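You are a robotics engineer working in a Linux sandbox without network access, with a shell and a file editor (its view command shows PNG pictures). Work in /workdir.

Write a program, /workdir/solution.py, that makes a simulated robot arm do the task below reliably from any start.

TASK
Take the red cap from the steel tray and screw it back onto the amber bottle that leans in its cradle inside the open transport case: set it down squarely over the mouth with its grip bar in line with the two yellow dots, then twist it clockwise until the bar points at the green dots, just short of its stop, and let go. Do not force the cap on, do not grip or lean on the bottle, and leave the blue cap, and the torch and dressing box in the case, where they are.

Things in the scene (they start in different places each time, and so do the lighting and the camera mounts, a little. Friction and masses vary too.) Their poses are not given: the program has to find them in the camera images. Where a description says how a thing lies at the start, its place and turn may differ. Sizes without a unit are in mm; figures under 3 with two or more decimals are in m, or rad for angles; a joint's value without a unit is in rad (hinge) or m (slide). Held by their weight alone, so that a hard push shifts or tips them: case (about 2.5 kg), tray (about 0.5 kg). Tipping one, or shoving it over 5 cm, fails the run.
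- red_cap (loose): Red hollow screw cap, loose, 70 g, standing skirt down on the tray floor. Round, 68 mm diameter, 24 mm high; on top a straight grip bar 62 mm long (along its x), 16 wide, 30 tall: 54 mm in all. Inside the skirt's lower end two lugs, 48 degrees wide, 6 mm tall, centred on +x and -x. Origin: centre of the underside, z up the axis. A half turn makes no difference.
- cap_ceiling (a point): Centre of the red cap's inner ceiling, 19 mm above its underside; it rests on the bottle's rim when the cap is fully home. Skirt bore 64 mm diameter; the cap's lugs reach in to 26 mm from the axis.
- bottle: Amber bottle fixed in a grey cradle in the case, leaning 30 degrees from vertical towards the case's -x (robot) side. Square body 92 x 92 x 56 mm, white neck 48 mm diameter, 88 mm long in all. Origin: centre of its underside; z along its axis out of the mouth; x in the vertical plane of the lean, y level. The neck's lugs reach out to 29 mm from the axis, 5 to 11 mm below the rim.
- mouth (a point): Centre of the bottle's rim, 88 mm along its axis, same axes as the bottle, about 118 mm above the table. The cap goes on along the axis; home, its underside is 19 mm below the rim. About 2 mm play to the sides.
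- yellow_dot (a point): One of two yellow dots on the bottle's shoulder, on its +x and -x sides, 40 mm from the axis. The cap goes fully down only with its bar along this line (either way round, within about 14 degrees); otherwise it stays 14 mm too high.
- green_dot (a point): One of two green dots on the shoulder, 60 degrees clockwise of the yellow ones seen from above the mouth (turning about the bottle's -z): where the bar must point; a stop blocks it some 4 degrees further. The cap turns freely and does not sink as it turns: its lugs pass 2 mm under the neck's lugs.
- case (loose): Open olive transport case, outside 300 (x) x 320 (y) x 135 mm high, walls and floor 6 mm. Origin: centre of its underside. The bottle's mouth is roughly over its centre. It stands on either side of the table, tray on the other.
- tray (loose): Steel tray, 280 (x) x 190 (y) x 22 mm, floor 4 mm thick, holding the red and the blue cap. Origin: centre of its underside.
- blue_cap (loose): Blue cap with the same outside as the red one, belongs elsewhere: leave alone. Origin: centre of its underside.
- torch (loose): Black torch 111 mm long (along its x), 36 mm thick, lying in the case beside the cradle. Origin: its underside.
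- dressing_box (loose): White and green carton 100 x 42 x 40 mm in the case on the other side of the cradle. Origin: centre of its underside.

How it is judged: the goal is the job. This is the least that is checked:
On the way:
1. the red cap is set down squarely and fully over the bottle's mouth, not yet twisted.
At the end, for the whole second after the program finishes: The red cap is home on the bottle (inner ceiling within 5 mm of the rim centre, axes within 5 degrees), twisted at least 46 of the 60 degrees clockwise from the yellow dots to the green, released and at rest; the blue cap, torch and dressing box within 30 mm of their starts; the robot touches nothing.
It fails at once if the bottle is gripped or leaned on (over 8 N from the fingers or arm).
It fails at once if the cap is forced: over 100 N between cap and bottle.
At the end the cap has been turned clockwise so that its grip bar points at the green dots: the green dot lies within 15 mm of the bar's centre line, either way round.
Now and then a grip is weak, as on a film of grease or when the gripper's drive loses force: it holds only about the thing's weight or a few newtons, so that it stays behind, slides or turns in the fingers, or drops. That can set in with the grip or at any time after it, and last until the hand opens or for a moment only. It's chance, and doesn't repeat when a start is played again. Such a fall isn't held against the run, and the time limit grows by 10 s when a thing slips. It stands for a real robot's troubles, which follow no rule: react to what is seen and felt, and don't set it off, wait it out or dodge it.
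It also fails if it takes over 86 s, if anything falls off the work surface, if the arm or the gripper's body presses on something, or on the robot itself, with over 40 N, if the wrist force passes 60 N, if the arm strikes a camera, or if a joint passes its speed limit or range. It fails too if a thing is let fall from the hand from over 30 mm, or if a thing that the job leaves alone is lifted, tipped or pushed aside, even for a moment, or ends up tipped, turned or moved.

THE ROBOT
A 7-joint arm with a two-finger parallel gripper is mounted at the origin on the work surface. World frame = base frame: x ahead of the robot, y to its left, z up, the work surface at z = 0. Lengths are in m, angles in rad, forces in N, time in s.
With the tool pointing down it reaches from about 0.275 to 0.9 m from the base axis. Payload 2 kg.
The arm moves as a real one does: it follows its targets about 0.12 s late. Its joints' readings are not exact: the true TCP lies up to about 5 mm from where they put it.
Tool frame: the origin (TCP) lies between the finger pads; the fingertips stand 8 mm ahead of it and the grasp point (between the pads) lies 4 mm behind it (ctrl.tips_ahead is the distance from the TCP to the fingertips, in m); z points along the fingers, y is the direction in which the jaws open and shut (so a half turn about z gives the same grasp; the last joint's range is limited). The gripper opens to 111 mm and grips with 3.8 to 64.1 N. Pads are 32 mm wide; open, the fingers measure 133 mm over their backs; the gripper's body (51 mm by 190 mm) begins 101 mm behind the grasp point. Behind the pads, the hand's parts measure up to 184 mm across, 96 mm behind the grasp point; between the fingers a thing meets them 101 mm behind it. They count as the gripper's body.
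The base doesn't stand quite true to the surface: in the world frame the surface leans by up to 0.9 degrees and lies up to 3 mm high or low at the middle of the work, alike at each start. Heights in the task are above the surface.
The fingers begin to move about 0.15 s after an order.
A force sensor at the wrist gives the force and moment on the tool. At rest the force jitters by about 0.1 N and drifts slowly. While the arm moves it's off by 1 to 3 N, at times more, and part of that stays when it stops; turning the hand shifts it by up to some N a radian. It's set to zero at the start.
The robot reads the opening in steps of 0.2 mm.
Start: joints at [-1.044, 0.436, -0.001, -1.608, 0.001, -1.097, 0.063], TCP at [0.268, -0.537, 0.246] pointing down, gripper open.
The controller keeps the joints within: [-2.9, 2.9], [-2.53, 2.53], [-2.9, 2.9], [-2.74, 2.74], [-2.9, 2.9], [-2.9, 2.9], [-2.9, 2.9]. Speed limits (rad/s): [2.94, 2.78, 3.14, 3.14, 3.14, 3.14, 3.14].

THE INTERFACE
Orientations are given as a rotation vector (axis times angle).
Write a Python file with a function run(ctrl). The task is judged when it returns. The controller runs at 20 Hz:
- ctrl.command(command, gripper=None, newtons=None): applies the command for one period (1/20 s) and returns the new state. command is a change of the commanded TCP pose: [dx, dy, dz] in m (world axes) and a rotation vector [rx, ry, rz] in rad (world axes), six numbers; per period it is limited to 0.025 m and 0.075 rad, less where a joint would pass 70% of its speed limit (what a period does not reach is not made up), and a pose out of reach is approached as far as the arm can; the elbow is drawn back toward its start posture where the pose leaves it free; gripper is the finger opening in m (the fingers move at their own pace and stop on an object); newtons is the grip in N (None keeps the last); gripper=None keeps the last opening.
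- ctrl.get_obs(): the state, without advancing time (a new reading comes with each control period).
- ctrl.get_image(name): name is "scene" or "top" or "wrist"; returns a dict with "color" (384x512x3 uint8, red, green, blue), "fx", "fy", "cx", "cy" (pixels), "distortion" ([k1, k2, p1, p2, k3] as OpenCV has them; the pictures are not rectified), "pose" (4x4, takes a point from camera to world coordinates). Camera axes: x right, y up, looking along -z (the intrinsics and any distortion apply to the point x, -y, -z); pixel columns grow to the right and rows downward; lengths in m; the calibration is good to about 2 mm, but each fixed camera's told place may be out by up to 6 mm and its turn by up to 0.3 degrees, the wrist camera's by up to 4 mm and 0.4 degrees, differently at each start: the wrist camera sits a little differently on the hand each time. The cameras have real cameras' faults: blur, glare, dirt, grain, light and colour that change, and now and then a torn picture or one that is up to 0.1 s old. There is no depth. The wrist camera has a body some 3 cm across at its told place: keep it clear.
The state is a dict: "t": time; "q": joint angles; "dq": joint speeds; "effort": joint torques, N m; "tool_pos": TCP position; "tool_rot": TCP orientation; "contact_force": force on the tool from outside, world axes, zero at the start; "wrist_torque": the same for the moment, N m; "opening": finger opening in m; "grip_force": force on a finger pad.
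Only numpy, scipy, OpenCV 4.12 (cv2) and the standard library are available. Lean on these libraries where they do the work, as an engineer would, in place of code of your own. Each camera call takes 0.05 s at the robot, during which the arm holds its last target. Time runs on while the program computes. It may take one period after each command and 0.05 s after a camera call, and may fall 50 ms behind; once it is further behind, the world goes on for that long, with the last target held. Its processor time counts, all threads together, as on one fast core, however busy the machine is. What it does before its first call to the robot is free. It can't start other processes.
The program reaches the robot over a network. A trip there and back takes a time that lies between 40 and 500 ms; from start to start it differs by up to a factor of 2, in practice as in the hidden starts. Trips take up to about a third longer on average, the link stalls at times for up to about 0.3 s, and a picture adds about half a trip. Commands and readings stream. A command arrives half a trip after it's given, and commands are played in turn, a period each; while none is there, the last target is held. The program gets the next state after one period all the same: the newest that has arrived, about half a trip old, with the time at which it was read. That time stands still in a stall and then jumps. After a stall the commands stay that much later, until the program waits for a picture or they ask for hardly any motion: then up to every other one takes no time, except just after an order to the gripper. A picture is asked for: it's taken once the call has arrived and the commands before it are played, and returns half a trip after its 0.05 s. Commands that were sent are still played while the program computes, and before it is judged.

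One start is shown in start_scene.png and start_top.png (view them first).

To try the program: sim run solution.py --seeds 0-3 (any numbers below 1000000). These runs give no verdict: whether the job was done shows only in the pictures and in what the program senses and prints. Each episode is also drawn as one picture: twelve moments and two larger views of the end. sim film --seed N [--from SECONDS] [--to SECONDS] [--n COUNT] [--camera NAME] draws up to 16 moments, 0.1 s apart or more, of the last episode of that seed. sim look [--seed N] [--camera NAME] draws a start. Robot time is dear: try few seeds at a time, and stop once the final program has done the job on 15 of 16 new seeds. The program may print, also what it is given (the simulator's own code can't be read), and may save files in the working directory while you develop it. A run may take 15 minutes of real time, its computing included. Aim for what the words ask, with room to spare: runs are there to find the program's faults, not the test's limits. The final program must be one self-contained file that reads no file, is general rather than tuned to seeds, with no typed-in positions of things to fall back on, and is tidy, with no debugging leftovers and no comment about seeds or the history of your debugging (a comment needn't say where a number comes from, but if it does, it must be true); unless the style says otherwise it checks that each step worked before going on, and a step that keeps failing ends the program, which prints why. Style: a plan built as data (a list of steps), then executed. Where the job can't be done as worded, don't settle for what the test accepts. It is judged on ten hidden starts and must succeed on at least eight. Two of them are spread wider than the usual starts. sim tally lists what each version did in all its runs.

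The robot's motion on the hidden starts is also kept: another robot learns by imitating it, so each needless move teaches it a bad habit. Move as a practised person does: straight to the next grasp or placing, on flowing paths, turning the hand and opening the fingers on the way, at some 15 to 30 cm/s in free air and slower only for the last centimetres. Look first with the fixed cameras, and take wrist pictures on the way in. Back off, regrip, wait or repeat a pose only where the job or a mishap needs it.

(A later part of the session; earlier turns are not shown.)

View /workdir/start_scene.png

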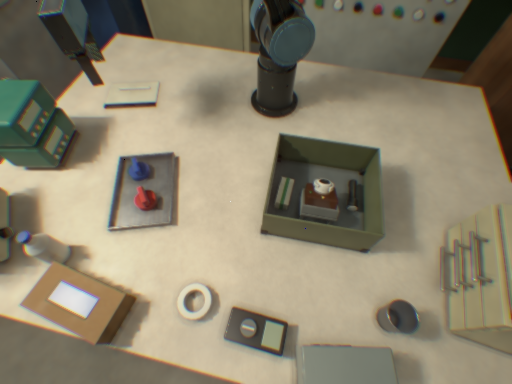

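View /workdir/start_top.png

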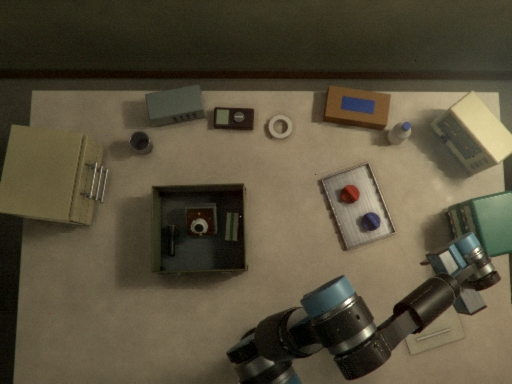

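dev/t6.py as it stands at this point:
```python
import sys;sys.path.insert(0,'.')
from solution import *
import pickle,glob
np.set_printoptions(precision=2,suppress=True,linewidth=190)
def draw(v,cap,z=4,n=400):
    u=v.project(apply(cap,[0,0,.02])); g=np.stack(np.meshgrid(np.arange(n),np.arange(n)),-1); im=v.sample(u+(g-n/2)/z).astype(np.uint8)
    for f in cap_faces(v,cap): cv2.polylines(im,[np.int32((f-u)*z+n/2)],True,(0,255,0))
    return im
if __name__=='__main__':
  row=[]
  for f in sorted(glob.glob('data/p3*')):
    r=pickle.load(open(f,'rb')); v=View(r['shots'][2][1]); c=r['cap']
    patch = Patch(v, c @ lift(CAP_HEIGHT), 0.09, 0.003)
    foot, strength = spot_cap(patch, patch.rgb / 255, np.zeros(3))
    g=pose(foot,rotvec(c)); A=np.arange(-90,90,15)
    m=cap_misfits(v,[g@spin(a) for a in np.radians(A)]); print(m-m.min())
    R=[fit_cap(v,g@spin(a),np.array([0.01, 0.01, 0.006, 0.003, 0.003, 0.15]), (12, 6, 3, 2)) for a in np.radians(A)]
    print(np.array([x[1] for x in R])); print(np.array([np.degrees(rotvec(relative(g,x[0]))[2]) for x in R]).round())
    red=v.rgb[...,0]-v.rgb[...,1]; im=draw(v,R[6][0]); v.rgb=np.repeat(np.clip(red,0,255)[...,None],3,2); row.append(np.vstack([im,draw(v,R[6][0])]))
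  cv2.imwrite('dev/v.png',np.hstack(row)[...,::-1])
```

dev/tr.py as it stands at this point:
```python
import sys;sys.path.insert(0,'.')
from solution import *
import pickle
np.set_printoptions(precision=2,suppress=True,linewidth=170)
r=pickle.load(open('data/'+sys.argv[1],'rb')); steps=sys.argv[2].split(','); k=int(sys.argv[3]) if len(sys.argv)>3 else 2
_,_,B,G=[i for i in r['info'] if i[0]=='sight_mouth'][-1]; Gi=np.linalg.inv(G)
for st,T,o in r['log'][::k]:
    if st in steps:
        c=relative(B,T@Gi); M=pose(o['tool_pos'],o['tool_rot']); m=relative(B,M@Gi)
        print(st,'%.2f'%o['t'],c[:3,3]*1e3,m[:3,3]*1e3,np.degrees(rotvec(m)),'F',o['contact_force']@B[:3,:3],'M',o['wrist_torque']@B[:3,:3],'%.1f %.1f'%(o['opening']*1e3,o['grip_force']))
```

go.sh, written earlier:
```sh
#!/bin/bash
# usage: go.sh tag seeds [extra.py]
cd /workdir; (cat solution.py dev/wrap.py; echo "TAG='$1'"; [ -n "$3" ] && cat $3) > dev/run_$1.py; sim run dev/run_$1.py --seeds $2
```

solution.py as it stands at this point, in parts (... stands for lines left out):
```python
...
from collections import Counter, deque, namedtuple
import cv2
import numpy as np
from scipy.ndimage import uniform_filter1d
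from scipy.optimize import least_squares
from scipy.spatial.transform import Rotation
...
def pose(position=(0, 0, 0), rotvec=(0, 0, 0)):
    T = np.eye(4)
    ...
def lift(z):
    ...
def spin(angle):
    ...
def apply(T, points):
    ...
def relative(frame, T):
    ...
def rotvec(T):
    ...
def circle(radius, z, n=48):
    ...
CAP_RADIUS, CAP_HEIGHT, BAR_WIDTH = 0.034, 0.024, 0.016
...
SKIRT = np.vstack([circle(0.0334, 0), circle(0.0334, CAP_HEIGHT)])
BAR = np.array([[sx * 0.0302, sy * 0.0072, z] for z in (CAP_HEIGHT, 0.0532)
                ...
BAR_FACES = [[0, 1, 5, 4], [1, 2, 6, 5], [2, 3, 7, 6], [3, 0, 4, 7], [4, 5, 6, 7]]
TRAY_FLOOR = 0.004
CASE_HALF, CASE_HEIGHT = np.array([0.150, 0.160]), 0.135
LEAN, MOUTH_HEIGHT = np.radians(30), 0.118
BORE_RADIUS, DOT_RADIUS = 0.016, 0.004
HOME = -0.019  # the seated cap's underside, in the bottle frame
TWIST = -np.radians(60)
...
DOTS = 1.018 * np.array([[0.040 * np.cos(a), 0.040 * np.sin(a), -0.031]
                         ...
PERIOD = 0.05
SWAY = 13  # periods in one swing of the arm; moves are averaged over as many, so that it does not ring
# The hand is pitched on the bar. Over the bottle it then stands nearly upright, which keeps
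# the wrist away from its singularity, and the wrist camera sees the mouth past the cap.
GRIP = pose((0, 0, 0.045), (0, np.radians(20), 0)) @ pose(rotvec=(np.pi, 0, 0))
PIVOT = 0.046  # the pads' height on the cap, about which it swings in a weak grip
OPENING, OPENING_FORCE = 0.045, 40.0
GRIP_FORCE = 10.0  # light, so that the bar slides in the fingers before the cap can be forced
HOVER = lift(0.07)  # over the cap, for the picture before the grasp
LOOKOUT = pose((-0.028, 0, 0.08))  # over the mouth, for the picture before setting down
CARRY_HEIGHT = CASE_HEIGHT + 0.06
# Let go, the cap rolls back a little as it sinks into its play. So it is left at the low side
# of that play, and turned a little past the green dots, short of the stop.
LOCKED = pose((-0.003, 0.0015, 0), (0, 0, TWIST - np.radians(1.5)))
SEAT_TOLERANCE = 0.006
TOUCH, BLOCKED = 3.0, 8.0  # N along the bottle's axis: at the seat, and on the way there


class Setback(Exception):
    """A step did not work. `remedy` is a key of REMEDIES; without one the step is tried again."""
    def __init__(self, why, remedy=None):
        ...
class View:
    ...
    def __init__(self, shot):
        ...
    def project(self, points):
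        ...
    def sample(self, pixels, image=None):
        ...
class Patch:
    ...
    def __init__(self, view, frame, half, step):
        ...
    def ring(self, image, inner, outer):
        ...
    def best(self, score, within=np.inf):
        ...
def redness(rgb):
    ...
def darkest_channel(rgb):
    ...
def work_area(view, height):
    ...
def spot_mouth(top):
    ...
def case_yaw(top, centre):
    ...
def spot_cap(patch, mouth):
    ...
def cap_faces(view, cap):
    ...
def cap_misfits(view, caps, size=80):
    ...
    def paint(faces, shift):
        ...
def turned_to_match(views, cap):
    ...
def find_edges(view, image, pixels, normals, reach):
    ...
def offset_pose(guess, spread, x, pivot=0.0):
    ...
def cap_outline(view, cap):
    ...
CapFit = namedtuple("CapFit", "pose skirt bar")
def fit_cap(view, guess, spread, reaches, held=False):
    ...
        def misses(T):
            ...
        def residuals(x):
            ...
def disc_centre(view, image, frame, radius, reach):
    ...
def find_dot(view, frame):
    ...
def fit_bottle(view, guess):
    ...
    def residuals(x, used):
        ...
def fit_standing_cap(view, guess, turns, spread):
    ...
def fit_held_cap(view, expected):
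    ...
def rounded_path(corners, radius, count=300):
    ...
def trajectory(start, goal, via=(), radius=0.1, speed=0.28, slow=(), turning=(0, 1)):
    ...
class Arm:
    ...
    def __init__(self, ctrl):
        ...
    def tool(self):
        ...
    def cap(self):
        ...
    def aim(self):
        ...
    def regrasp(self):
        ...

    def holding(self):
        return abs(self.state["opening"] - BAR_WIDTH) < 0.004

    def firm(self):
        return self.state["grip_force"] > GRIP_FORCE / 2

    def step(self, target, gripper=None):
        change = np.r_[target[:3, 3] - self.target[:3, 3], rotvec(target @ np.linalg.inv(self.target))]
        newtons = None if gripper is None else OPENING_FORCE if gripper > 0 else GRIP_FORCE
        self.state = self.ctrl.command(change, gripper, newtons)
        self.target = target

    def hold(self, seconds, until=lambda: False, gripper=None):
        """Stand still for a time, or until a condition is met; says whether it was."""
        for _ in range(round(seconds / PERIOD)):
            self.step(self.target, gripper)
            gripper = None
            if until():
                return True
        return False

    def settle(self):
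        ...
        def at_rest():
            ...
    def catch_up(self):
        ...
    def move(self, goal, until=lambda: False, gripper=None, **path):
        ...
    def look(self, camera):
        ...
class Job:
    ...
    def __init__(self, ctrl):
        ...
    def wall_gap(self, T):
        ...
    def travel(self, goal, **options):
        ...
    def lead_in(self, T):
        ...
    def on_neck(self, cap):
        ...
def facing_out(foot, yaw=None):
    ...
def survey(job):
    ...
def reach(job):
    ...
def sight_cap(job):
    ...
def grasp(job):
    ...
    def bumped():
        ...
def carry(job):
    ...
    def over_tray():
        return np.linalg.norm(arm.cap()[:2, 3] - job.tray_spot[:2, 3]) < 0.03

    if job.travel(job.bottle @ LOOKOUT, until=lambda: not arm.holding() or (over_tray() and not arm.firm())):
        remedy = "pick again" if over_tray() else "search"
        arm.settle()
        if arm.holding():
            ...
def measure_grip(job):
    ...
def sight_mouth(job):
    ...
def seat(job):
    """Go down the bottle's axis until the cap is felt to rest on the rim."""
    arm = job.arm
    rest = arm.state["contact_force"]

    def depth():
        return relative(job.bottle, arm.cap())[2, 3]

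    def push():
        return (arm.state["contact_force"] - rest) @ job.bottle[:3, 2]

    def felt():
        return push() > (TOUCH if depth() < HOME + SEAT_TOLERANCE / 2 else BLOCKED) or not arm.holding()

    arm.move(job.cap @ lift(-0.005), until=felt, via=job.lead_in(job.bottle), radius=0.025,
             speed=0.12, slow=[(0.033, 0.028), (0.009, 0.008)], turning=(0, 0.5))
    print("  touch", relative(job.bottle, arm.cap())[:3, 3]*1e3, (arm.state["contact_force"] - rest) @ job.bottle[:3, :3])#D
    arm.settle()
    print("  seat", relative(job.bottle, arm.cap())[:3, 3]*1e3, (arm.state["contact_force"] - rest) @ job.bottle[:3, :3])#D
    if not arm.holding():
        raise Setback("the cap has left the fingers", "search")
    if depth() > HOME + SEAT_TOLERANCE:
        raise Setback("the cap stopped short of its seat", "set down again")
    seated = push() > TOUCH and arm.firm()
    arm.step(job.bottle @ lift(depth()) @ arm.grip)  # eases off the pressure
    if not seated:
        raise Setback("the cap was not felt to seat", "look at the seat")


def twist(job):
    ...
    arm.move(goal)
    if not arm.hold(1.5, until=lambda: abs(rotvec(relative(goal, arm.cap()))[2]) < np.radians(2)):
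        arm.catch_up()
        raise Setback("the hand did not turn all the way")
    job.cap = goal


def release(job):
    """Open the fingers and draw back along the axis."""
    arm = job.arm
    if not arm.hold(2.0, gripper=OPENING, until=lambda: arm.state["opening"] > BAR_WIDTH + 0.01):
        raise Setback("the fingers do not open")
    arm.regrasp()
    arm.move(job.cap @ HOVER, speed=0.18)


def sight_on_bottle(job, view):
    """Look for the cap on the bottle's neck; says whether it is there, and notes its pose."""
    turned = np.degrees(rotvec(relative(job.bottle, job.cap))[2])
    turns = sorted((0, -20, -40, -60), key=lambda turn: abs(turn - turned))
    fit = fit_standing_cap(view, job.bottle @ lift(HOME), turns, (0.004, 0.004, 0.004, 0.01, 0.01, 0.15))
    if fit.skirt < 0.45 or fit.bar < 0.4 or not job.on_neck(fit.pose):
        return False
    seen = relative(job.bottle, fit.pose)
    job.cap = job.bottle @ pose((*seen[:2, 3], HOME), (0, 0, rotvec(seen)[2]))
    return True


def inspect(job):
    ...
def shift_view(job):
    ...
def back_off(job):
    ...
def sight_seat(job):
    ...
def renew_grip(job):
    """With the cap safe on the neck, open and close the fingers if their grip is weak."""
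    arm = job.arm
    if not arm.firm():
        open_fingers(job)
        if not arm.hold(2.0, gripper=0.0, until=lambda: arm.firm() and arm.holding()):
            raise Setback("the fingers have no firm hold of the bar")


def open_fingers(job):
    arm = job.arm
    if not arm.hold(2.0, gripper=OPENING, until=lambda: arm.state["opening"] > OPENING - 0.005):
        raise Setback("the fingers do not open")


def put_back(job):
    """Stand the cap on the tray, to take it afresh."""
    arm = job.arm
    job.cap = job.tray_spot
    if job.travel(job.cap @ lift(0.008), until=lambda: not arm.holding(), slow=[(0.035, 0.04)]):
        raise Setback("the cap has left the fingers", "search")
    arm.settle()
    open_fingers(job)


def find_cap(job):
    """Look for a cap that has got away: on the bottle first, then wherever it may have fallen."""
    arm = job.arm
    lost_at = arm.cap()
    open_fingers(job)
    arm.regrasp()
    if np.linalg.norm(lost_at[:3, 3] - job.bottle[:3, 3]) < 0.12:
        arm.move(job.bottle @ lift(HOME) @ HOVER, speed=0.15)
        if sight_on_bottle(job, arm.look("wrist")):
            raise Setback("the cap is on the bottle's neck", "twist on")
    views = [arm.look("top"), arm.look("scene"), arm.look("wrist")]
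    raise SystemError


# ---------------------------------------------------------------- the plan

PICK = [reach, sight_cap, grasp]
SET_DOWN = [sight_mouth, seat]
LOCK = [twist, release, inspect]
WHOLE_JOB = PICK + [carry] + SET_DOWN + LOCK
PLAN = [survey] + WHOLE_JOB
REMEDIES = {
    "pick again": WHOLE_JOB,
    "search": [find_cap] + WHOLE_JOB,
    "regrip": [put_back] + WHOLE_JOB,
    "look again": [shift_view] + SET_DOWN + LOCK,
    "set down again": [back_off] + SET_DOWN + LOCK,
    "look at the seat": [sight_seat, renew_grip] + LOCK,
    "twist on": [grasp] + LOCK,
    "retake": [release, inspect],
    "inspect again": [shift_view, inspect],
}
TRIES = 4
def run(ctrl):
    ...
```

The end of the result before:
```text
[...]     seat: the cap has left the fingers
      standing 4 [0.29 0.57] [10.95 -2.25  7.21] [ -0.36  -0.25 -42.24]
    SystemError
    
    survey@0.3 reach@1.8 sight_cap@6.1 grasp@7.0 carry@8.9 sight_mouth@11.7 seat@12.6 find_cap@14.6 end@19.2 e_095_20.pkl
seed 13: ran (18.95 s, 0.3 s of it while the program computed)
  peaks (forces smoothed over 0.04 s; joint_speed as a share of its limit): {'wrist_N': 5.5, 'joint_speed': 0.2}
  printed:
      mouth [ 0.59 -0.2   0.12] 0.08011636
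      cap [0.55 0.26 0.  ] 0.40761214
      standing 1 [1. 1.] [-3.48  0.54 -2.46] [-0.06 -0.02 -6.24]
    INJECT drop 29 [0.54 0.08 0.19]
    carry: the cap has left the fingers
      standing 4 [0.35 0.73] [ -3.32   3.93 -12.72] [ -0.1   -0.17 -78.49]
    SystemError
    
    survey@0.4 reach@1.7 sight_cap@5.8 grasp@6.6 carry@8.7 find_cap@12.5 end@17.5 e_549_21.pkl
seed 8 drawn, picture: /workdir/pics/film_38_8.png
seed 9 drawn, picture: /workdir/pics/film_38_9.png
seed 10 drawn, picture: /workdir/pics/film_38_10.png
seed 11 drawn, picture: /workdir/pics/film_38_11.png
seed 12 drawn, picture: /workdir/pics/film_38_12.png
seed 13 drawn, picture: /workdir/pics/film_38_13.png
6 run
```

```bash
cd /workdir; python3 - <<'E'
import pickle,numpy as np,cv2,glob
np.set_printoptions(precision=3,suppress=True)
rows=[]
for f in ('e_328_16','e_160_994','e_797_0','e_812_998','e_095_20','e_549_21'):
    r=pickle.load(open('data/%s.pkl'%f,'rb')); t,s,w=[x[2]['color'] for x in r['shots'][-3:]]
    rows.append(np.hstack([t[80:330,120:400],s[70:320,80:400],cv2.resize(w,(333,250))]))
cv2.imwrite('dev/v.png',np.hstack([np.vstack(rows[:3]),np.vstack(rows[3:])])[...,::-1])
r=pickle.load(open('data/e_328_16.pkl','rb'))
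print([(st[0],round(o['t'],2),round(o['grip_force'],1),round(o['opening']*1e3,1)) for st,T,o in r['log'] if 7.3<o['t']<9.3 or 14.5<o['t']<16])
E
```

View /workdir/dev/v.png

```text
[('g', 7.34, 0.0, 40.2), ('g', 7.42, 0.0, 20.5), ('g', 7.47, 10.0, 16.1), ('c', 7.53, 10.0, 16.1), ('c', 7.58, 10.0, 16.1), ('c', 7.63, 10.0, 15.9), ('c', 7.68, 3.9, 15.9), ('c', 7.72, 3.6, 15.9), ('c', 7.78, 3.5, 15.9), ('c', 7.83, 3.4, 15.9), ('c', 7.88, 3.4, 15.9), ('c', 7.91, 3.4, 15.9), ('c', 7.97, 3.4, 15.9), ('c', 8.03, 3.4, 15.9), ('c', 8.07, 3.4, 15.9), ('c', 8.13, 3.4, 15.9), ('c', 8.18, 3.4, 15.9), ('c', 8.22, 3.4, 15.9), ('c', 8.28, 3.4, 15.9), ('c', 8.32, 3.4, 15.9), ('c', 8.38, 3.4, 15.9), ('c', 8.44, 3.4, 15.9), ('c', 8.49, 3.4, 15.9), ('c', 8.53, 3.4, 15.9), ('c', 8.58, 3.4, 15.9), ('c', 8.63, 3.4, 15.9), ('c', 8.68, 3.4, 15.9), ('p', 8.73, 3.4, 15.9), ('p', 8.77, 3.4, 15.9), ('p', 8.81, 3.4, 15.9), ('p', 8.88, 3.4, 16.1), ('p', 8.92, 3.4, 16.1), ('p', 8.98, 3.4, 16.1), ('p', 9.03, 3.4, 16.1), ('p', 9.07, 3.4, 16.1), ('p', 9.12, 3.4, 16.1), ('p', 9.18, 3.4, 16.1), ('p', 9.23, 3.4, 16.1), ('p', 9.28, 3.4, 16.1), ('g', 14.54, 0.0, 45.0), ('g', 14.59, 0.0, 41.8), ('g', 14.64, 0.0, 31.2), ('g', 14.68, 0.0, 22.7), ('g', 14.72, 10.0, 16.1), ('c', 14.75, 10.0, 16.1), ('c', 14.84, 10.0, 16.1), ('c', 14.89, 7.4, 15.9), ('c', 14.94, 2.3, 15.9), ('c', 14.98, 2.0, 15.9), ('c', 15.03, 1.9, 16.1), ('c', 15.09, 1.9, 16.1), ('c', 15.12, 1.9, 16.1), ('c', 15.18, 1.9, 16.1), ('c', 15.23, 1.9, 16.1), ('c', 15.26, 1.9, 16.1), ('c', 15.29, 1.9, 16.1), ('c', 15.39, 1.9, 16.1), ('p', 15.43, 1.9, 16.1), ('p', 15.48, 1.9, 16.1), ('p', 15.53, 1.9, 16.1), ('p', 15.58, 1.9, 16.1), ('p', 15.62, 1.9, 16.1), ('p', 15.67, 1.9, 16.1), ('p', 15.72, 1.9, 16.1), ('p', 15.78, 1.9, 16.1), ('p', 15.82, 1.9, 16.1), ('p', 15.89, 1.9, 16.1), ('p', 15.93, 1.9, 16.1), ('p', 15.98, 1.9, 16.1)]
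```

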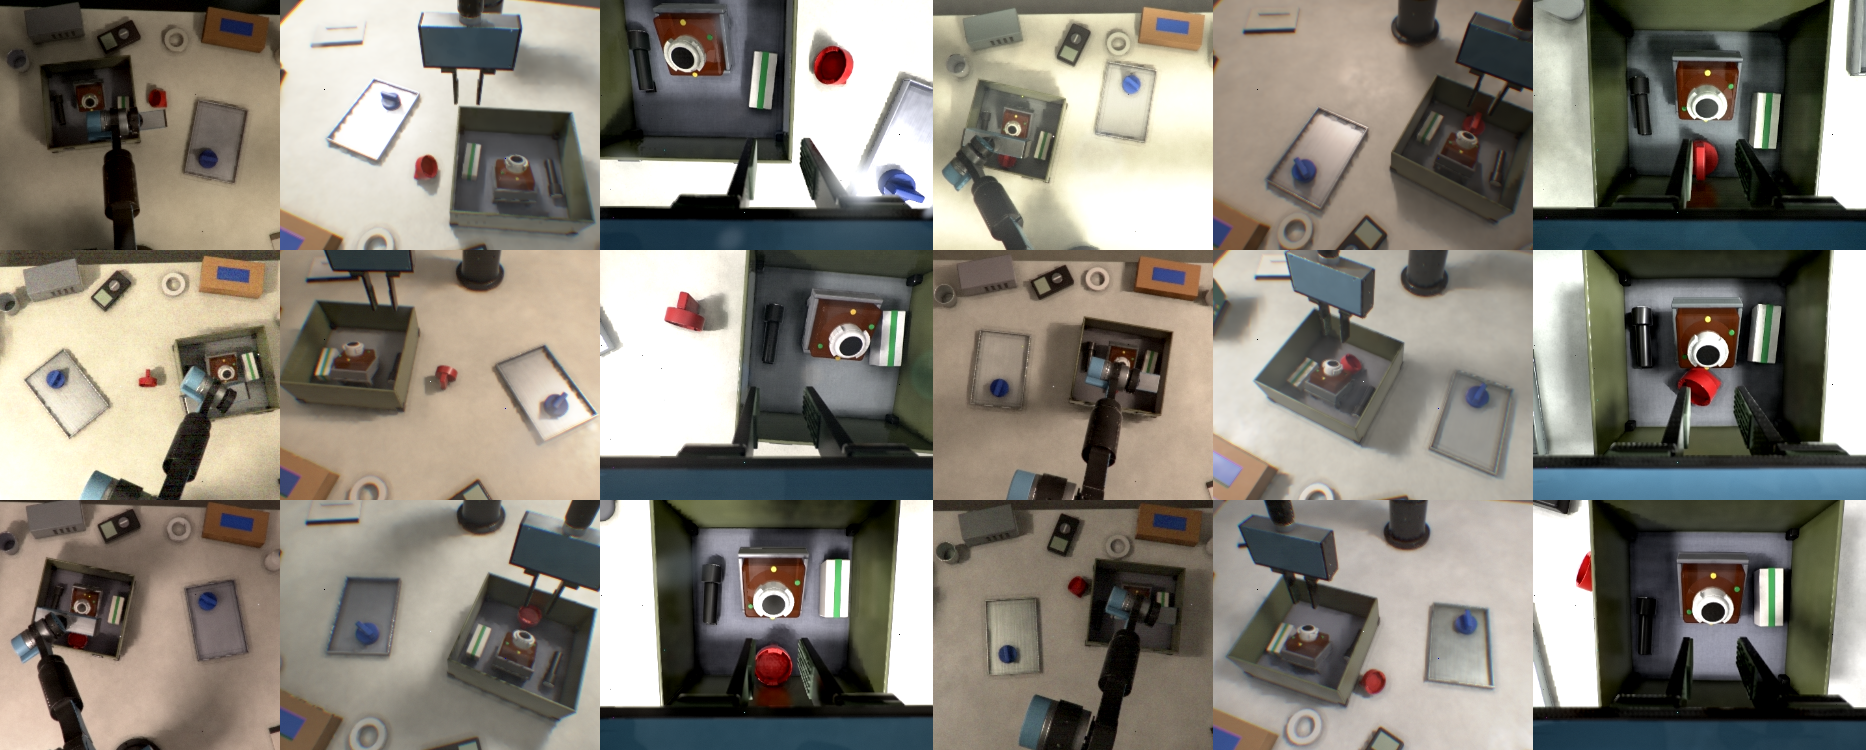

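```bash
cd /workdir; python3 - <<'E'
exec(open('dev/ed.py').read())
span('    views = [arm.look("top"), arm.look("scene"), arm.look("wrist")]','# ---------------------------------------------------------------- the plan','''    views = [arm.look("top"), arm.look("scene")]
    foot, strength = max((spot_cap(work_area(view, TRAY_FLOOR + CAP_HEIGHT), job.bottle[:3, 3]) for view in views),
                         key=lambda found: found[1])
    print("  found", foot, strength)#D
    if strength < 0.15 or job.wall_gap(pose(foot)) < 0.09:
        raise Setback("the cap is out of sight, or out of the hand's reach")
    job.cap = turned_to_match(views, facing_out(foot))


''')
save()
E
cat > dev/x_hard.py <<'E'
_d=dict(n=0)
def inject(s,a,g,n):
    o=s.job.arm.state
    if s.step in('carry','put_back','seat') and s.job.arm.holding() and o['grip_force']<5:
        _d['n']+=1
        if _d['n']==2: print('SQUEEZE',o['t'],o['grip_force']); return a,g,25.0
    return a,g,n
E
cat > dev/short.sh <<'E'
grep -v "^      mouth\|^      cap \[\|drawn\|touch" | sed 's/np.float64//g; s/peaks.*limit): //'
E
dev/go.sh f 4-9 dev/x_hard.py | bash dev/short.sh
```

```text
seed 4: ran (20.3 s, 0.23 s of it while the program computed)
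  {'wrist_N': 19.47, 'joint_speed': 0.24}
  printed:
      standing 1 [0.82 0.85] [-11.29  -2.4   -3.54] [ 0.    0.02 -1.58]
      held [0.91 0.86] [ 0.54 -0.51 -0.04] [-0.   -0.11  0.01]
      dots [(10.8)] [0.06 0.07 0.04 0.31]
      bottle [-3.56  7.58  0.68] [ 0.7  -0.18 -1.92]
      seat [  1.15  -0.08 -20.59] [ 1.78  0.38 18.88]
      standing 1 [0.97 1.  ] [-4.08 -0.59 -1.88] [ -0.21   0.19 -50.78]
    The cap is on the bottle, its bar at the green dots.
    survey@0.4 reach@1.8 sight_cap@4.0 grasp@5.0 carry@7.0 sight_mouth@9.7 seat@10.6 twist@14.2 release@16.2 inspect@18.0 end@18.8 f_230_110.pkl
seed 5: ran (23.84 s, 0.31 s of it while the program computed)
  {'wrist_N': 23.14, 'joint_speed': 0.31}
  printed:
      standing 1 [0.8 1. ] [-4.84 -0.5  -5.31] [ 0.06 -0.03 -3.03]
      held [0.87 1.  ] [-2.45 -1.46 -5.32] [-0.03 -0.11 -0.  ]
      dots [(1.5)] [0.09 0.1  0.14 0.15]
      bottle [-5.41 -5.89  1.52] [-0.23 -0.36 -0.2 ]
      seat [  0.89   0.07 -21.73] [ 3.36  4.62 21.25]
      standing 1 [0.73 0.71] [-7.01 -0.8  -0.85] [  0.2    0.18 -53.89]
    The cap is on the bottle, its bar at the green dots.
    survey@0.4 reach@2.1 sight_cap@6.4 grasp@7.3 carry@9.3 sight_mouth@12.8 seat@13.7 twist@17.5 release@19.6 inspect@21.4 end@22.3 f_134_112.pkl
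seed 6: ran (28.01 s, 0.24 s of it while the program computed)
  {'wrist_N': 21.12, 'joint_speed': 0.28}
  printed:
      standing 1 [1. 1.] [-3.73 -0.25 -2.28] [0.05 0.04 5.02]
    SQUEEZE 8.3417 1.8193868547677994
    carry: the grip is weak
      standing 1 [1. 1.] [-2.68  1.54 -2.14] [-0.03  0.06 -0.83]
      held [0.83 0.43] [ 2.47 -1.19  0.55] [-0.16 -0.16 -0.05]
      dots [(7.9)] [0.08 0.09 0.2  0.08]
      bottle [-12.47  -7.58  11.63] [-0.73  0.16 -0.68]
      seat [ -0.69  -0.52 -20.02] [ 5.74  4.5  20.34]
      standing 1 [0.85 0.81] [-3.49 -1.86  5.3 ] [  0.44  -0.26 -55.58]
    The cap is on the bottle, its bar at the green dots.
    survey@0.3 reach@1.4 sight_cap@5.5 grasp@6.2 carry@8.1 put_back@9.1 reach@10.8 sight_cap@11.8 grasp@12.5 carry@14.4 sight_mouth@17.8 seat@18.6 twist@22.0 release@24.1 inspect@25.8 end@26.6 f_848_123.pkl
seed 7: ran (21.23 s, 0.32 s of it while the program computed)
  {'wrist_N': 20.43, 'joint_speed': 0.24}
  printed:
      standing 1 [1. 1.] [ 0.    1.23 -0.72] [-0.03  0.03 -1.45]
      held [0.84 1.  ] [-0.58  0.29 -2.14] [-0.31  0.22  0.01]
      dots [(1.2)] [0.07 0.17 0.14 0.15]
      bottle [-10.94  -5.49   6.67] [-0.3  -0.68 -0.04]
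      seat [  1.02  -0.51 -20.68] [ 2.85  2.67 20.73]
      standing 1 [0.75 0.95] [-2.32 -1.2   2.4 ] [  0.61  -0.13 -55.08]
    The cap is on the bottle, its bar at the green dots.
    survey@0.3 reach@1.4 sight_cap@5.7 grasp@6.3 carry@8.2 sight_mouth@11.2 seat@12.2 twist@15.5 release@17.4 inspect@19.1 end@19.8 f_827_110.pkl
seed 8: ran (20.78 s, 0.17 s of it while the program computed)
  {'wrist_N': 18.98, 'joint_speed': 0.23}
  printed:
      standing 1 [0.98 1.  ] [-1.9  -2.04 -0.2 ] [ 0.05 -0.01 -2.55]
      held [0.87 0.43] [ 0.07  0.29 -0.2 ] [-0.18 -0.2  -0.  ]
      dots [(1.9)] [0.09 0.08 0.05 0.11]
      bottle [-3.94  1.68  1.15] [-1.13 -0.09 -0.3 ]
      seat [  0.8   -0.89 -21.28] [ 2.02 -0.24 19.95]
      standing 1 [0.88 1.  ] [-2.63 -0.37  0.78] [  0.28   0.23 -53.81]
    The cap is on the bottle, its bar at the green dots.
    survey@0.4 reach@1.8 sight_cap@4.2 grasp@5.2 carry@7.3 sight_mouth@10.1 seat@11.0 twist@14.6 release@16.7 inspect@18.5 end@19.3 f_328_131.pkl
seed 9: ran (20.98 s, 0.18 s of it while the program computed)
  {'wrist_N': 20.23, 'joint_speed': 0.27}
  printed:
      standing 1 [1. 1.] [-2.01  0.15 -3.22] [ 0.03  0.06 -0.46]
      held [0.93 1.  ] [-0.19 -2.51 -2.96] [-0.34  0.05  0.02]
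      dots [(0.8)] [0.07 0.1  0.11 0.11]
      bottle [ -5.93 -13.58   4.64] [-0.68 -0.05 -0.35]
      seat [ -0.31  -0.85 -21.18] [ 4.22  2.73 20.46]
      standing 1 [0.8  0.95] [-7.29  0.7  -1.71] [  0.08   0.14 -53.44]
    The cap is on the bottle, its bar at the green dots.
    survey@0.3 reach@1.2 sight_cap@5.3 grasp@6.0 carry@7.9 sight_mouth@11.1 seat@11.8 twist@15.3 release@17.2 inspect@18.9 end@19.6 f_160_131.pkl
6 run
```

```bash
cd /workdir; cat > dev/t11.py <<'E'
import sys;sys.path.insert(0,'dev')
from t6 import *
r=pickle.load(open('data/f_848_123.pkl','rb'))
print([(round(o['t'],2),round(o['grip_force'],1)) for st,T,o in r['log'][::2] if 8.1<o['t']<10.5])
row=[]
for f in sys.argv[1:]:
    r=pickle.load(open('data/%s.pkl'%f,'rb')); s=r['shots'][-1]; v=View(s[2]); B=s[5]; cap=r['info'][-1][1]
    fit=fit_standing_cap(v,B@lift(HOME),(-60,),(0.004, 0.004, 0.004, 0.01, 0.01, 0.15))
    ims=[]
    for a in (None,-61):
        c=fit.pose if a is None else fit.pose@spin(np.radians(a)-rotvec(relative(B,fit.pose))[2])
        ims.append(draw(v,c,4,460))
    row.append(np.vstack(ims))
cv2.imwrite('dev/v.png',np.hstack(row)[...,::-1])
E
python3 dev/t11.py f_230_110 f_328_131 f_160_131; python3 dev/tr.py f_230_110.pkl twist,release 2 | sed -n 14,30p | cut -c1-170
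```

View /workdir/dev/v.png

```text
[(8.16, 10.0), (8.28, 4.3), (8.39, 1.7), (8.49, 1.7), (8.6, 1.7), (8.69, 1.7), (8.79, 1.7), (8.89, 1.7), (8.96, 1.7), (9.09, 1.7), (9.19, 1.7), (9.29, 1.7), (9.39, 1.7), (9.47, 1.7), (9.59, 1.7), (9.69, 1.7), (9.79, 1.7), (9.88, 1.7), (9.99, 1.7), (10.09, 1.7), (10.19, 1.7), (10.28, 1.7), (10.38, 1.7), (10.49, 1.7)]
  standing 1 [0.97 1.  ] [-4.08 -0.59 -1.88] [ -0.21   0.19 -50.78]
  standing 1 [0.88 1.  ] [-2.63 -0.37  0.78] [  0.28   0.23 -53.81]
  standing 1 [0.8  0.95] [-7.29  0.7  -1.71] [  0.08   0.14 -53.44]
twist 15.54 [ -2.63   1.32 -20.59] [ -0.52  -0.68 -20.4 ] [ -0.08  -0.14 -29.19] F [ 0.03 -0.5   0.19] M [-0.12  0.3   0.09] 16.1 9.9
twist 15.62 [ -2.79   1.4  -20.59] [ -0.67  -0.78 -20.38] [ -0.09  -0.14 -34.27] F [-0.34  0.22  0.6 ] M [-0.11  0.33  0.11] 16.1 9.9
twist 15.74 [ -2.91   1.46 -20.59] [ -0.87  -0.73 -20.37] [ -0.09  -0.16 -42.66] F [-0.51 -0.14 -0.15] M [-0.17  0.32  0.12] 16.1 9.9
twist 15.80 [ -2.98   1.49 -20.59] [ -1.09  -0.87 -20.33] [ -0.1   -0.16 -46.29] F [-0.59  0.35 -0.09] M [-0.24  0.36  0.15] 16.1 9.9
twist 15.94 [ -3.     1.5  -20.59] [ -1.49  -1.36 -20.25] [ -0.14  -0.16 -53.42] F [-0.46 -0.03 -0.65] M [-0.3   0.4   0.17] 16.1 9.9
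twist 15.98 [ -3.     1.5  -20.59] [ -1.54  -1.4  -20.24] [ -0.15  -0.16 -55.02] F [-0.83 -0.25 -0.61] M [-0.3   0.41  0.18] 16.1 9.9
twist 16.15 [ -3.     1.5  -20.59] [ -1.16  -1.21 -20.29] [ -0.12  -0.23 -59.39] F [ 0.62 -0.7   1.03] M [-0.41  0.15  0.16] 15.9 10.0
release 16.23 [ -3.     1.5  -20.59] [ -0.72  -0.71 -20.3 ] [ -0.07  -0.27 -60.56] F [ 0.96 -1.07  0.25] M [-0.54 -0.08  0.14] 15.9 10.0
release 16.32 [ -3.     1.5  -20.59] [ -0.53  -0.13 -20.29] [ -0.03  -0.29 -61.24] F [ 2.25 -1.44 -0.19] M [-0.62 -0.31  0.11] 15.9 10.0
release 16.45 [ -3.     1.5  -20.59] [ -0.53   0.23 -20.32] [ -0.02  -0.28 -61.57] F [ 3.51 -3.08 -0.12] M [-1.09 -0.54  0.12] 15.9 10.0
release 16.51 [ -3.     1.5  -20.59] [ -0.59   0.33 -20.33] [ -0.02  -0.27 -61.62] F [ 4.14 -3.52  0.9 ] M [-1.12 -0.64  0.1 ] 15.9 10.0
release 16.65 [ -3.     1.5  -20.59] [ -0.68   0.46 -20.3 ] [ -0.01  -0.27 -61.58] F [ 4.59 -3.78  0.32] M [-1.26 -0.75  0.09] 15.9 40.0
release 16.73 [ -3.     1.5  -20.59] [ -0.66   0.46 -20.29] [ -0.01  -0.27 -61.59] F [ 4.35 -3.75  0.4 ] M [-1.24 -0.74  0.1 ] 15.9 40.0
release 16.81 [ -3.     1.5  -20.59] [ -2.     1.06 -20.1 ] [ -0.05  -0.09 -61.61] F [ 0.57 -0.15  0.09] M [-0.34  0.31  0.15] 20.5 0.0
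release 16.94 [ -3.     1.5  -20.59] [ -4.68   2.33 -19.96] [ -0.09   0.18 -61.45] F [-0.32 -0.01  0.12] M [-0.31  0.39  0.18] 42.6 0.0
release 17.02 [ -3.     1.49 -19.64] [ -4.05   2.03 -20.01] [ -0.08   0.12 -61.45] F [-0.07  0.09 -0.05] M [-0.32  0.36  0.17] 44.6 0.0
release 17.14 [ -2.98   1.47 -16.1 ] [ -3.1    1.47 -20.03] [ -0.07   0.01 -61.49] F [-0.2   0.16  0.12] M [-0.32  0.37  0.17] 45.0 0.0
```

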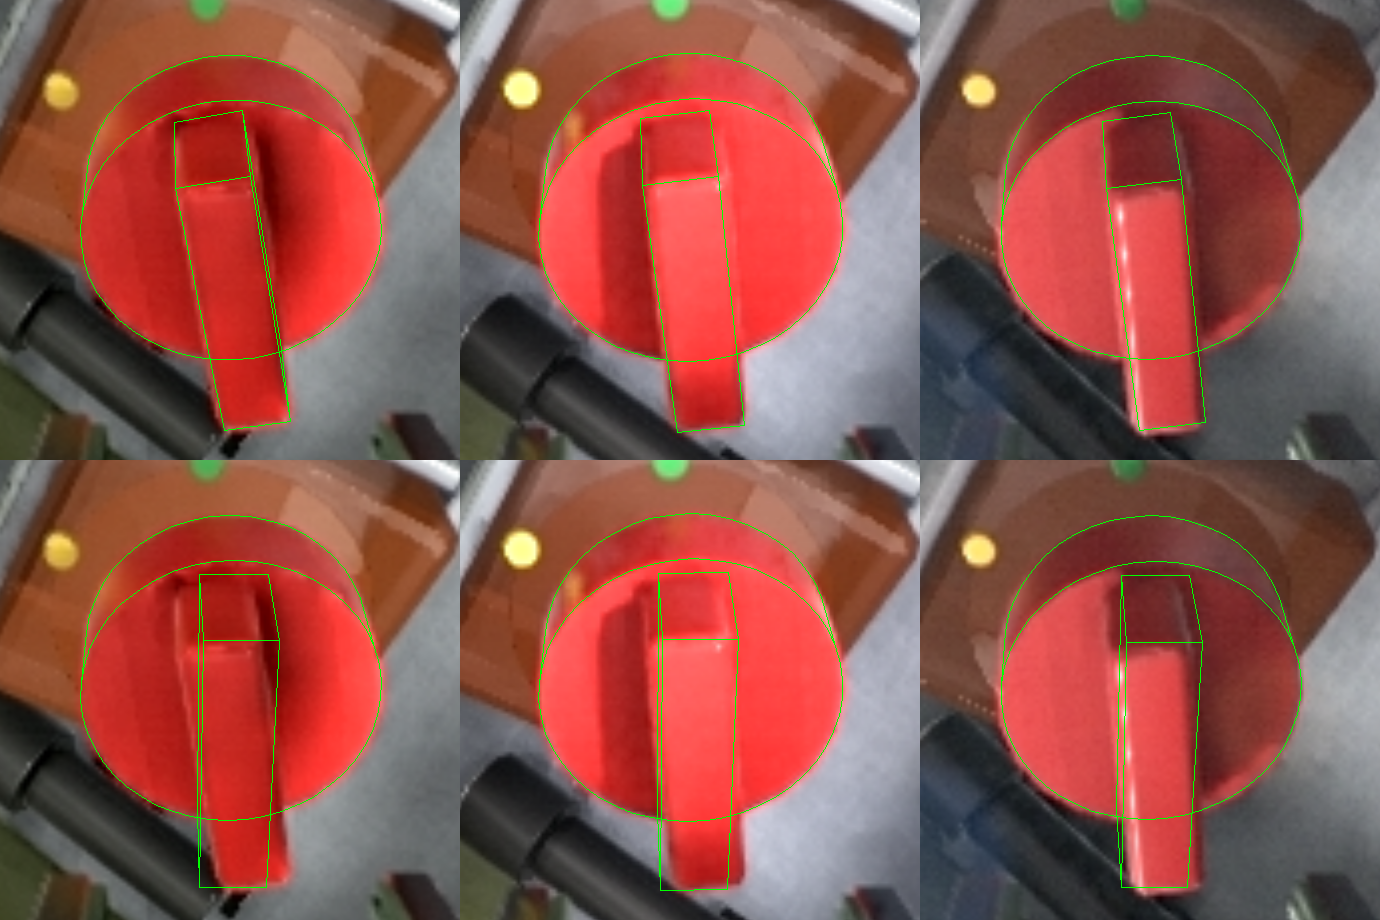

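```bash
cd /workdir; python3 - <<'E'
exec(open('dev/ed.py').read())
rep("pose((-0.003, 0.0015, 0), (0, 0, TWIST","pose((-0.004, -0.0015, 0), (0, 0, TWIST")
rep("LOOKOUT = pose((-0.028, 0, 0.08))","LOOKOUT = pose((-0.034, 0, 0.08))")
rep("    def step(self, target, gripper=None):","    def step(self, target, gripper=None, newtons=GRIP_FORCE):")
rep("        newtons = None if gripper is None else OPENING_FORCE if gripper > 0 else GRIP_FORCE\n","")
rep("    def hold(self, seconds, until=lambda: False, gripper=None):","    def hold(self, seconds, until=lambda: False, gripper=None, newtons=GRIP_FORCE):")
rep("self.step(self.target, gripper)","self.step(self.target, gripper, newtons)")
span("def open_fingers(job)","def put_back","")
span("def release(job)","def sight_on_bottle",'''def open_fingers(job):
    """Open the fingers, with more force if they stick."""
    arm = job.arm

    def parted():
        return arm.state["opening"] > BAR_WIDTH + 0.008

    if not (arm.hold(1.0, parted, OPENING) or arm.hold(2.0, parted, OPENING, OPENING_FORCE)):
        raise Setback("the fingers do not open")
    arm.regrasp()


def withdraw(job):
    job.arm.move(job.cap @ HOVER, speed=0.18)


''')
rep("LOCK = [twist, release, inspect]","LOCK = [twist, open_fingers, withdraw, inspect]")
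rep('"retake": [release, inspect]','"retake": [open_fingers, withdraw, inspect]')
rep('''    arm.settle()
    open_fingers(job)
''','''    arm.settle()
''')
rep('"regrip": [put_back] +','"regrip": [put_back, open_fingers] +')
rep('''    open_fingers(job)
    arm.regrasp()
    if np''','''    if np''')
rep('"search": [find_cap] +','"search": [open_fingers, find_cap] +')
rep('''        open_fingers(job)
        if not arm.hold(2.0, gripper=0.0,''','''        arm.hold(1.0, gripper=BAR_WIDTH + 0.01, until=lambda: not arm.holding())
        if not arm.hold(2.0, gripper=0.0,''')
save()
E
dev/go.sh g 10-15 | bash dev/short.sh
```

```text
seed 10: ran (20.9 s, 0.32 s of it while the program computed)
  {'wrist_N': 20.26, 'joint_speed': 0.28}
  printed:
      standing 1 [0.77 1.  ] [-2.31 -0.02 -2.08] [ 0.03  0.03 -3.98]
      held [0.91 0.  ] [-1.61  3.17  0.22] [0.24 0.03 0.  ]
      dots [(0.5)] [0.07 0.08 0.1  0.08]
      bottle [-2.79  5.25 -2.93] [ 0.28 -0.29 -0.34]
      seat [  0.22  -0.42 -19.54] [ 0.46 -0.34 19.  ]
      standing 1 [0.75 0.9 ] [ 1.94 -0.78  4.25] [ -0.56   0.16 -53.18]
    The cap is on the bottle, its bar at the green dots.
    survey@0.4 reach@1.9 sight_cap@4.2 grasp@5.0 carry@7.1 sight_mouth@10.1 seat@11.1 twist@14.6 open_fingers@16.6 withdraw@17.4 inspect@18.5 end@19.4 g_797_220.pkl
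seed 11: ran (21.33 s, 0.22 s of it while the program computed)
  {'wrist_N': 19.3, 'joint_speed': 0.25}
  printed:
      standing 1 [0.95 1.  ] [-2.05 -0.59 -1.04] [ 0.05  0.01 -5.21]
      held [0.9 1. ] [-2.23 -1.67 -2.54] [0.03 0.06 0.01]
      dots [(1.8)] [0.06 0.07 0.08 0.11]
      bottle [-6.01  1.84 -2.23] [-1.02 -0.32 -0.93]
      seat [  1.05  -0.54 -22.12] [ 2.74 -2.6  19.95]
      standing 1 [0.94 0.9 ] [-2.69  2.58  1.94] [ -0.44   0.42 -52.34]
    The cap is on the bottle, its bar at the green dots.
    survey@0.4 reach@1.9 sight_cap@4.6 grasp@5.5 carry@7.5 sight_mouth@10.3 seat@11.2 twist@15.0 open_fingers@17.1 withdraw@17.8 inspect@18.9 end@19.9 g_812_219.pkl
seed 12: ran (22.01 s, 0.2 s of it while the program computed)
  {'wrist_N': 19.96, 'joint_speed': 0.31}
  printed:
      standing 1 [1. 1.] [-0.72 -0.1  -0.64] [0.09 0.03 1.59]
      held [0.91 0.86] [-1.31  0.44 -1.97] [-0.12  0.07  0.01]
      dots [(1.0)] [0.1  0.08 0.07 0.18]
      bottle [-2.35 -1.81  4.49] [-0.76 -0.26 -0.48]
      seat [  0.88  -0.35 -21.73] [ 2.6   2.62 20.34]
      standing 1 [0.86 1.  ] [-3.73 -4.29  2.59] [  0.25  -0.04 -54.49]
    The cap is on the bottle, its bar at the green dots.
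    survey@0.3 reach@1.7 sight_cap@5.9 grasp@6.8 carry@8.8 sight_mouth@11.6 seat@12.5 twist@16.0 open_fingers@18.1 withdraw@18.7 inspect@19.8 end@20.6 g_095_218.pkl
seed 13: ran (22.78 s, 0.2 s of it while the program computed)
  {'wrist_N': 23.23, 'joint_speed': 0.21}
  printed:
      standing 1 [1. 1.] [-3.5   0.53 -2.49] [-0.05 -0.03 -6.3 ]
      held [0.91 1.  ] [-1.17 -3.06 -2.18] [-0.27 -0.1  -0.01]
      dots [(1.0)] [0.06 0.07 0.08 0.11]
      bottle [-7.33 -6.79  6.51] [-0.41 -0.52 -0.45]
      seat [  0.98  -0.5  -21.61] [ 3.21  2.81 22.47]
      standing 1 [0.84 0.67] [-6.81 -0.06  0.3 ] [  0.55   0.34 -57.19]
    The cap is on the bottle, its bar at the green dots.
    survey@0.4 reach@1.7 sight_cap@5.8 grasp@6.6 carry@8.7 sight_mouth@11.5 seat@12.4 twist@16.3 open_fingers@18.4 withdraw@19.2 inspect@20.3 end@21.3 g_549_219.pkl
seed 14: ran (21.87 s, 0.17 s of it while the program computed)
  {'wrist_N': 22.36, 'joint_speed': 0.21}
  printed:
      standing 1 [0.97 1.  ] [-3.27 -2.67 -1.61] [-0.03  0.05 -6.15]
      held [0.93 1.  ] [ 0.57 -1.46 -1.49] [-0.3   0.31  0.02]
      dots [(2.0)] [0.08 0.12 0.14 0.24]
      bottle [-10.42  -4.05   7.82] [-0.72 -0.64 -0.76]
      seat [  1.32  -0.96 -20.97] [ 4.16  3.52 21.3 ]
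      standing 1 [0.92 0.95] [-3.53  0.15  1.28] [ -0.07   0.32 -55.59]
    The cap is on the bottle, its bar at the green dots.
    survey@0.5 reach@1.9 sight_cap@5.6 grasp@6.5 carry@8.6 sight_mouth@11.1 seat@12.0 twist@15.6 open_fingers@17.7 withdraw@18.4 inspect@19.5 end@20.4 g_247_241.pkl
seed 15: ran (20.9 s, 0.16 s of it while the program computed)
  {'wrist_N': 19.6, 'joint_speed': 0.25}
  printed:
      standing 1 [1. 1.] [-2.56  0.73 -0.85] [ 0.02  0.05 -0.  ]
      held [0.94 1.  ] [-0.69  3.64 -1.51] [-0.08  0.04  0.  ]
      dots [(0.8)] [0.12 0.11 0.11 0.2 ]
      bottle [-7.36  8.3   3.29] [-0.44 -0.07 -1.02]
      seat [  0.88  -0.19 -22.03] [ 2.16 -1.59 19.8 ]
      standing 1 [0.91 0.95] [-0.66 -2.07 -0.57] [  0.09   0.16 -53.44]
    The cap is on the bottle, its bar at the green dots.
    survey@0.4 reach@1.8 sight_cap@4.1 grasp@5.0 carry@7.0 sight_mouth@10.0 seat@11.1 twist@14.8 open_fingers@16.8 withdraw@17.4 inspect@18.5 end@19.4 g_864_241.pkl
6 run
```

```bash
cd /workdir; cat > dev/x_roll.py <<'E'
def watch(job):
    arm=job.arm
    def yaw(tag):
        v=arm.look('wrist'); f=fit_cap(v,job.cap,np.array([.004,.004,.004,.01,.01,.15]),(8,4,2),held=False)
        print('Y',tag,'%.1f'%arm.state['t'],np.array(f[1:]),relative(job.bottle,f.pose)[:3,3]*1e3,np.degrees(rotvec(relative(job.bottle,f.pose))))
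    arm.hold(.3); yaw('closed')
    r=arm.state['wrist_torque']; f0=arm.state['contact_force']
    arm.move(job.cap@spin(-.12)); arm.hold(.8); print('over',arm.state['opening'],np.degrees(rotvec(relative(job.bottle,arm.cap())))); yaw('over')
    arm.move(job.cap); arm.hold(.6)
    open_fingers(job); yaw('open'); yaw('open'); withdraw(job); yaw('back'); arm.hold(2); yaw('later')
PLAN[-3:]=[watch]
E
dev/go.sh h 10-11 dev/x_roll.py | bash dev/short.sh; python3 - <<'E'
import pickle,numpy as np,cv2,glob
rows=[]
for f in sorted(glob.glob('data/h_*')):
    r=pickle.load(open(f,'rb')); rows.append(np.hstack([cv2.resize(s[2]['color'][110:300,220:330],None,fx=2.6,fy=2.6,interpolation=cv2.INTER_CUBIC) for s in r['shots'][-6:]]))
cv2.imwrite('dev/v.png',np.vstack(rows)[...,::-1])
E
```

View /workdir/dev/v.png

```text
seed 10: ran (30.63 s, 0.18 s of it while the program computed)
  {'wrist_N': 20.27, 'joint_speed': 0.28}
  printed:
      standing 1 [0.78 0.95] [-2.52 -0.05 -2.37] [ 0.04  0.03 -4.2 ]
      held [0.89 0.  ] [-2.25  3.07 -0.89] [-0.02  0.14  0.  ]
      dots [(0.5)] [0.05 0.1  0.1  0.09]
      bottle [-2.68  5.26 -3.26] [ 0.26 -0.22 -0.42]
      seat [ -0.29   0.09 -18.73] [ 2.18  0.94 21.09]
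    Y closed 17.6 [0.54 0.81] [  0.66   0.29 -21.01] [  0.36  -0.08 -58.92]
    over 0.017114 [  0.36  -0.57 -68.62]
      catch up [ 0.   -0.01 -0.  ] [0.01 0.   0.  ]
    Y over 20.6 [0.52 0.52] [  1.67  -0.55 -19.98] [ -0.9    0.27 -57.43]
    Y open 23.5 [0.68 0.5 ] [ -1.03   1.28 -20.9 ] [ -0.65  -0.28 -53.61]
    Y open 24.3 [0.7  0.41] [ -0.77   1.19 -20.5 ] [ -0.19  -0.35 -53.65]
    Y back 26.3 [0.8 0.9] [  1.67  -0.88 -14.57] [ -0.48   0.1  -53.14]
    Y later 29.2 [0.77 0.9 ] [  1.58  -0.67 -14.87] [ -0.61   0.11 -52.85]
    The cap is on the bottle, its bar at the green dots.
    survey@0.4 reach@1.8 sight_cap@4.0 grasp@4.9 carry@7.0 sight_mouth@9.9 seat@11.0 twist@14.3 watch@16.4 end@29.2 h_797_294.pkl
seed 11: ran (30.94 s, 0.2 s of it while the program computed)
  {'wrist_N': 20.45, 'joint_speed': 0.25}
  printed:
      standing 1 [0.95 1.  ] [-2.01 -0.52 -0.96] [ 0.06  0.02 -5.17]
      held [0.91 1.  ] [-2.22 -1.63 -2.46] [0.07 0.13 0.  ]
      dots [(1.4)] [0.06 0.08 0.08 0.1 ]
      bottle [-5.84  1.87 -1.5 ] [-0.91 -0.2  -0.98]
      seat [  0.95  -0.54 -22.03] [ 2.53 -2.76 21.35]
    Y closed 18.3 [0.62 0.81] [ -1.51   1.03 -19.41] [  0.34   0.18 -58.11]
    over 0.016716 [  0.19  -0.21 -68.37]
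    Y over 20.8 [0.66 0.94] [ -1.6    0.47 -19.08] [  0.82  -0.17 -65.75]
    Y open 23.8 [0.7 0.9] [ -4.12   2.14 -20.36] [  0.16  -0.07 -55.59]
    Y open 24.6 [0.71 0.9 ] [ -3.98   2.09 -20.17] [  0.39   0.03 -55.94]
    Y back 26.6 [0.77 0.95] [ -3.68   1.48 -18.87] [  0.22   0.29 -54.93]
    Y later 29.5 [0.86 0.95] [ -3.89   1.73 -19.21] [  0.06   0.15 -54.66]
    The cap is on the bottle, its bar at the green dots.
    survey@0.4 reach@1.8 sight_cap@4.6 grasp@5.5 carry@7.5 sight_mouth@10.3 seat@11.2 twist@15.0 watch@17.1 end@29.5 h_812_294.pkl
2 run
```

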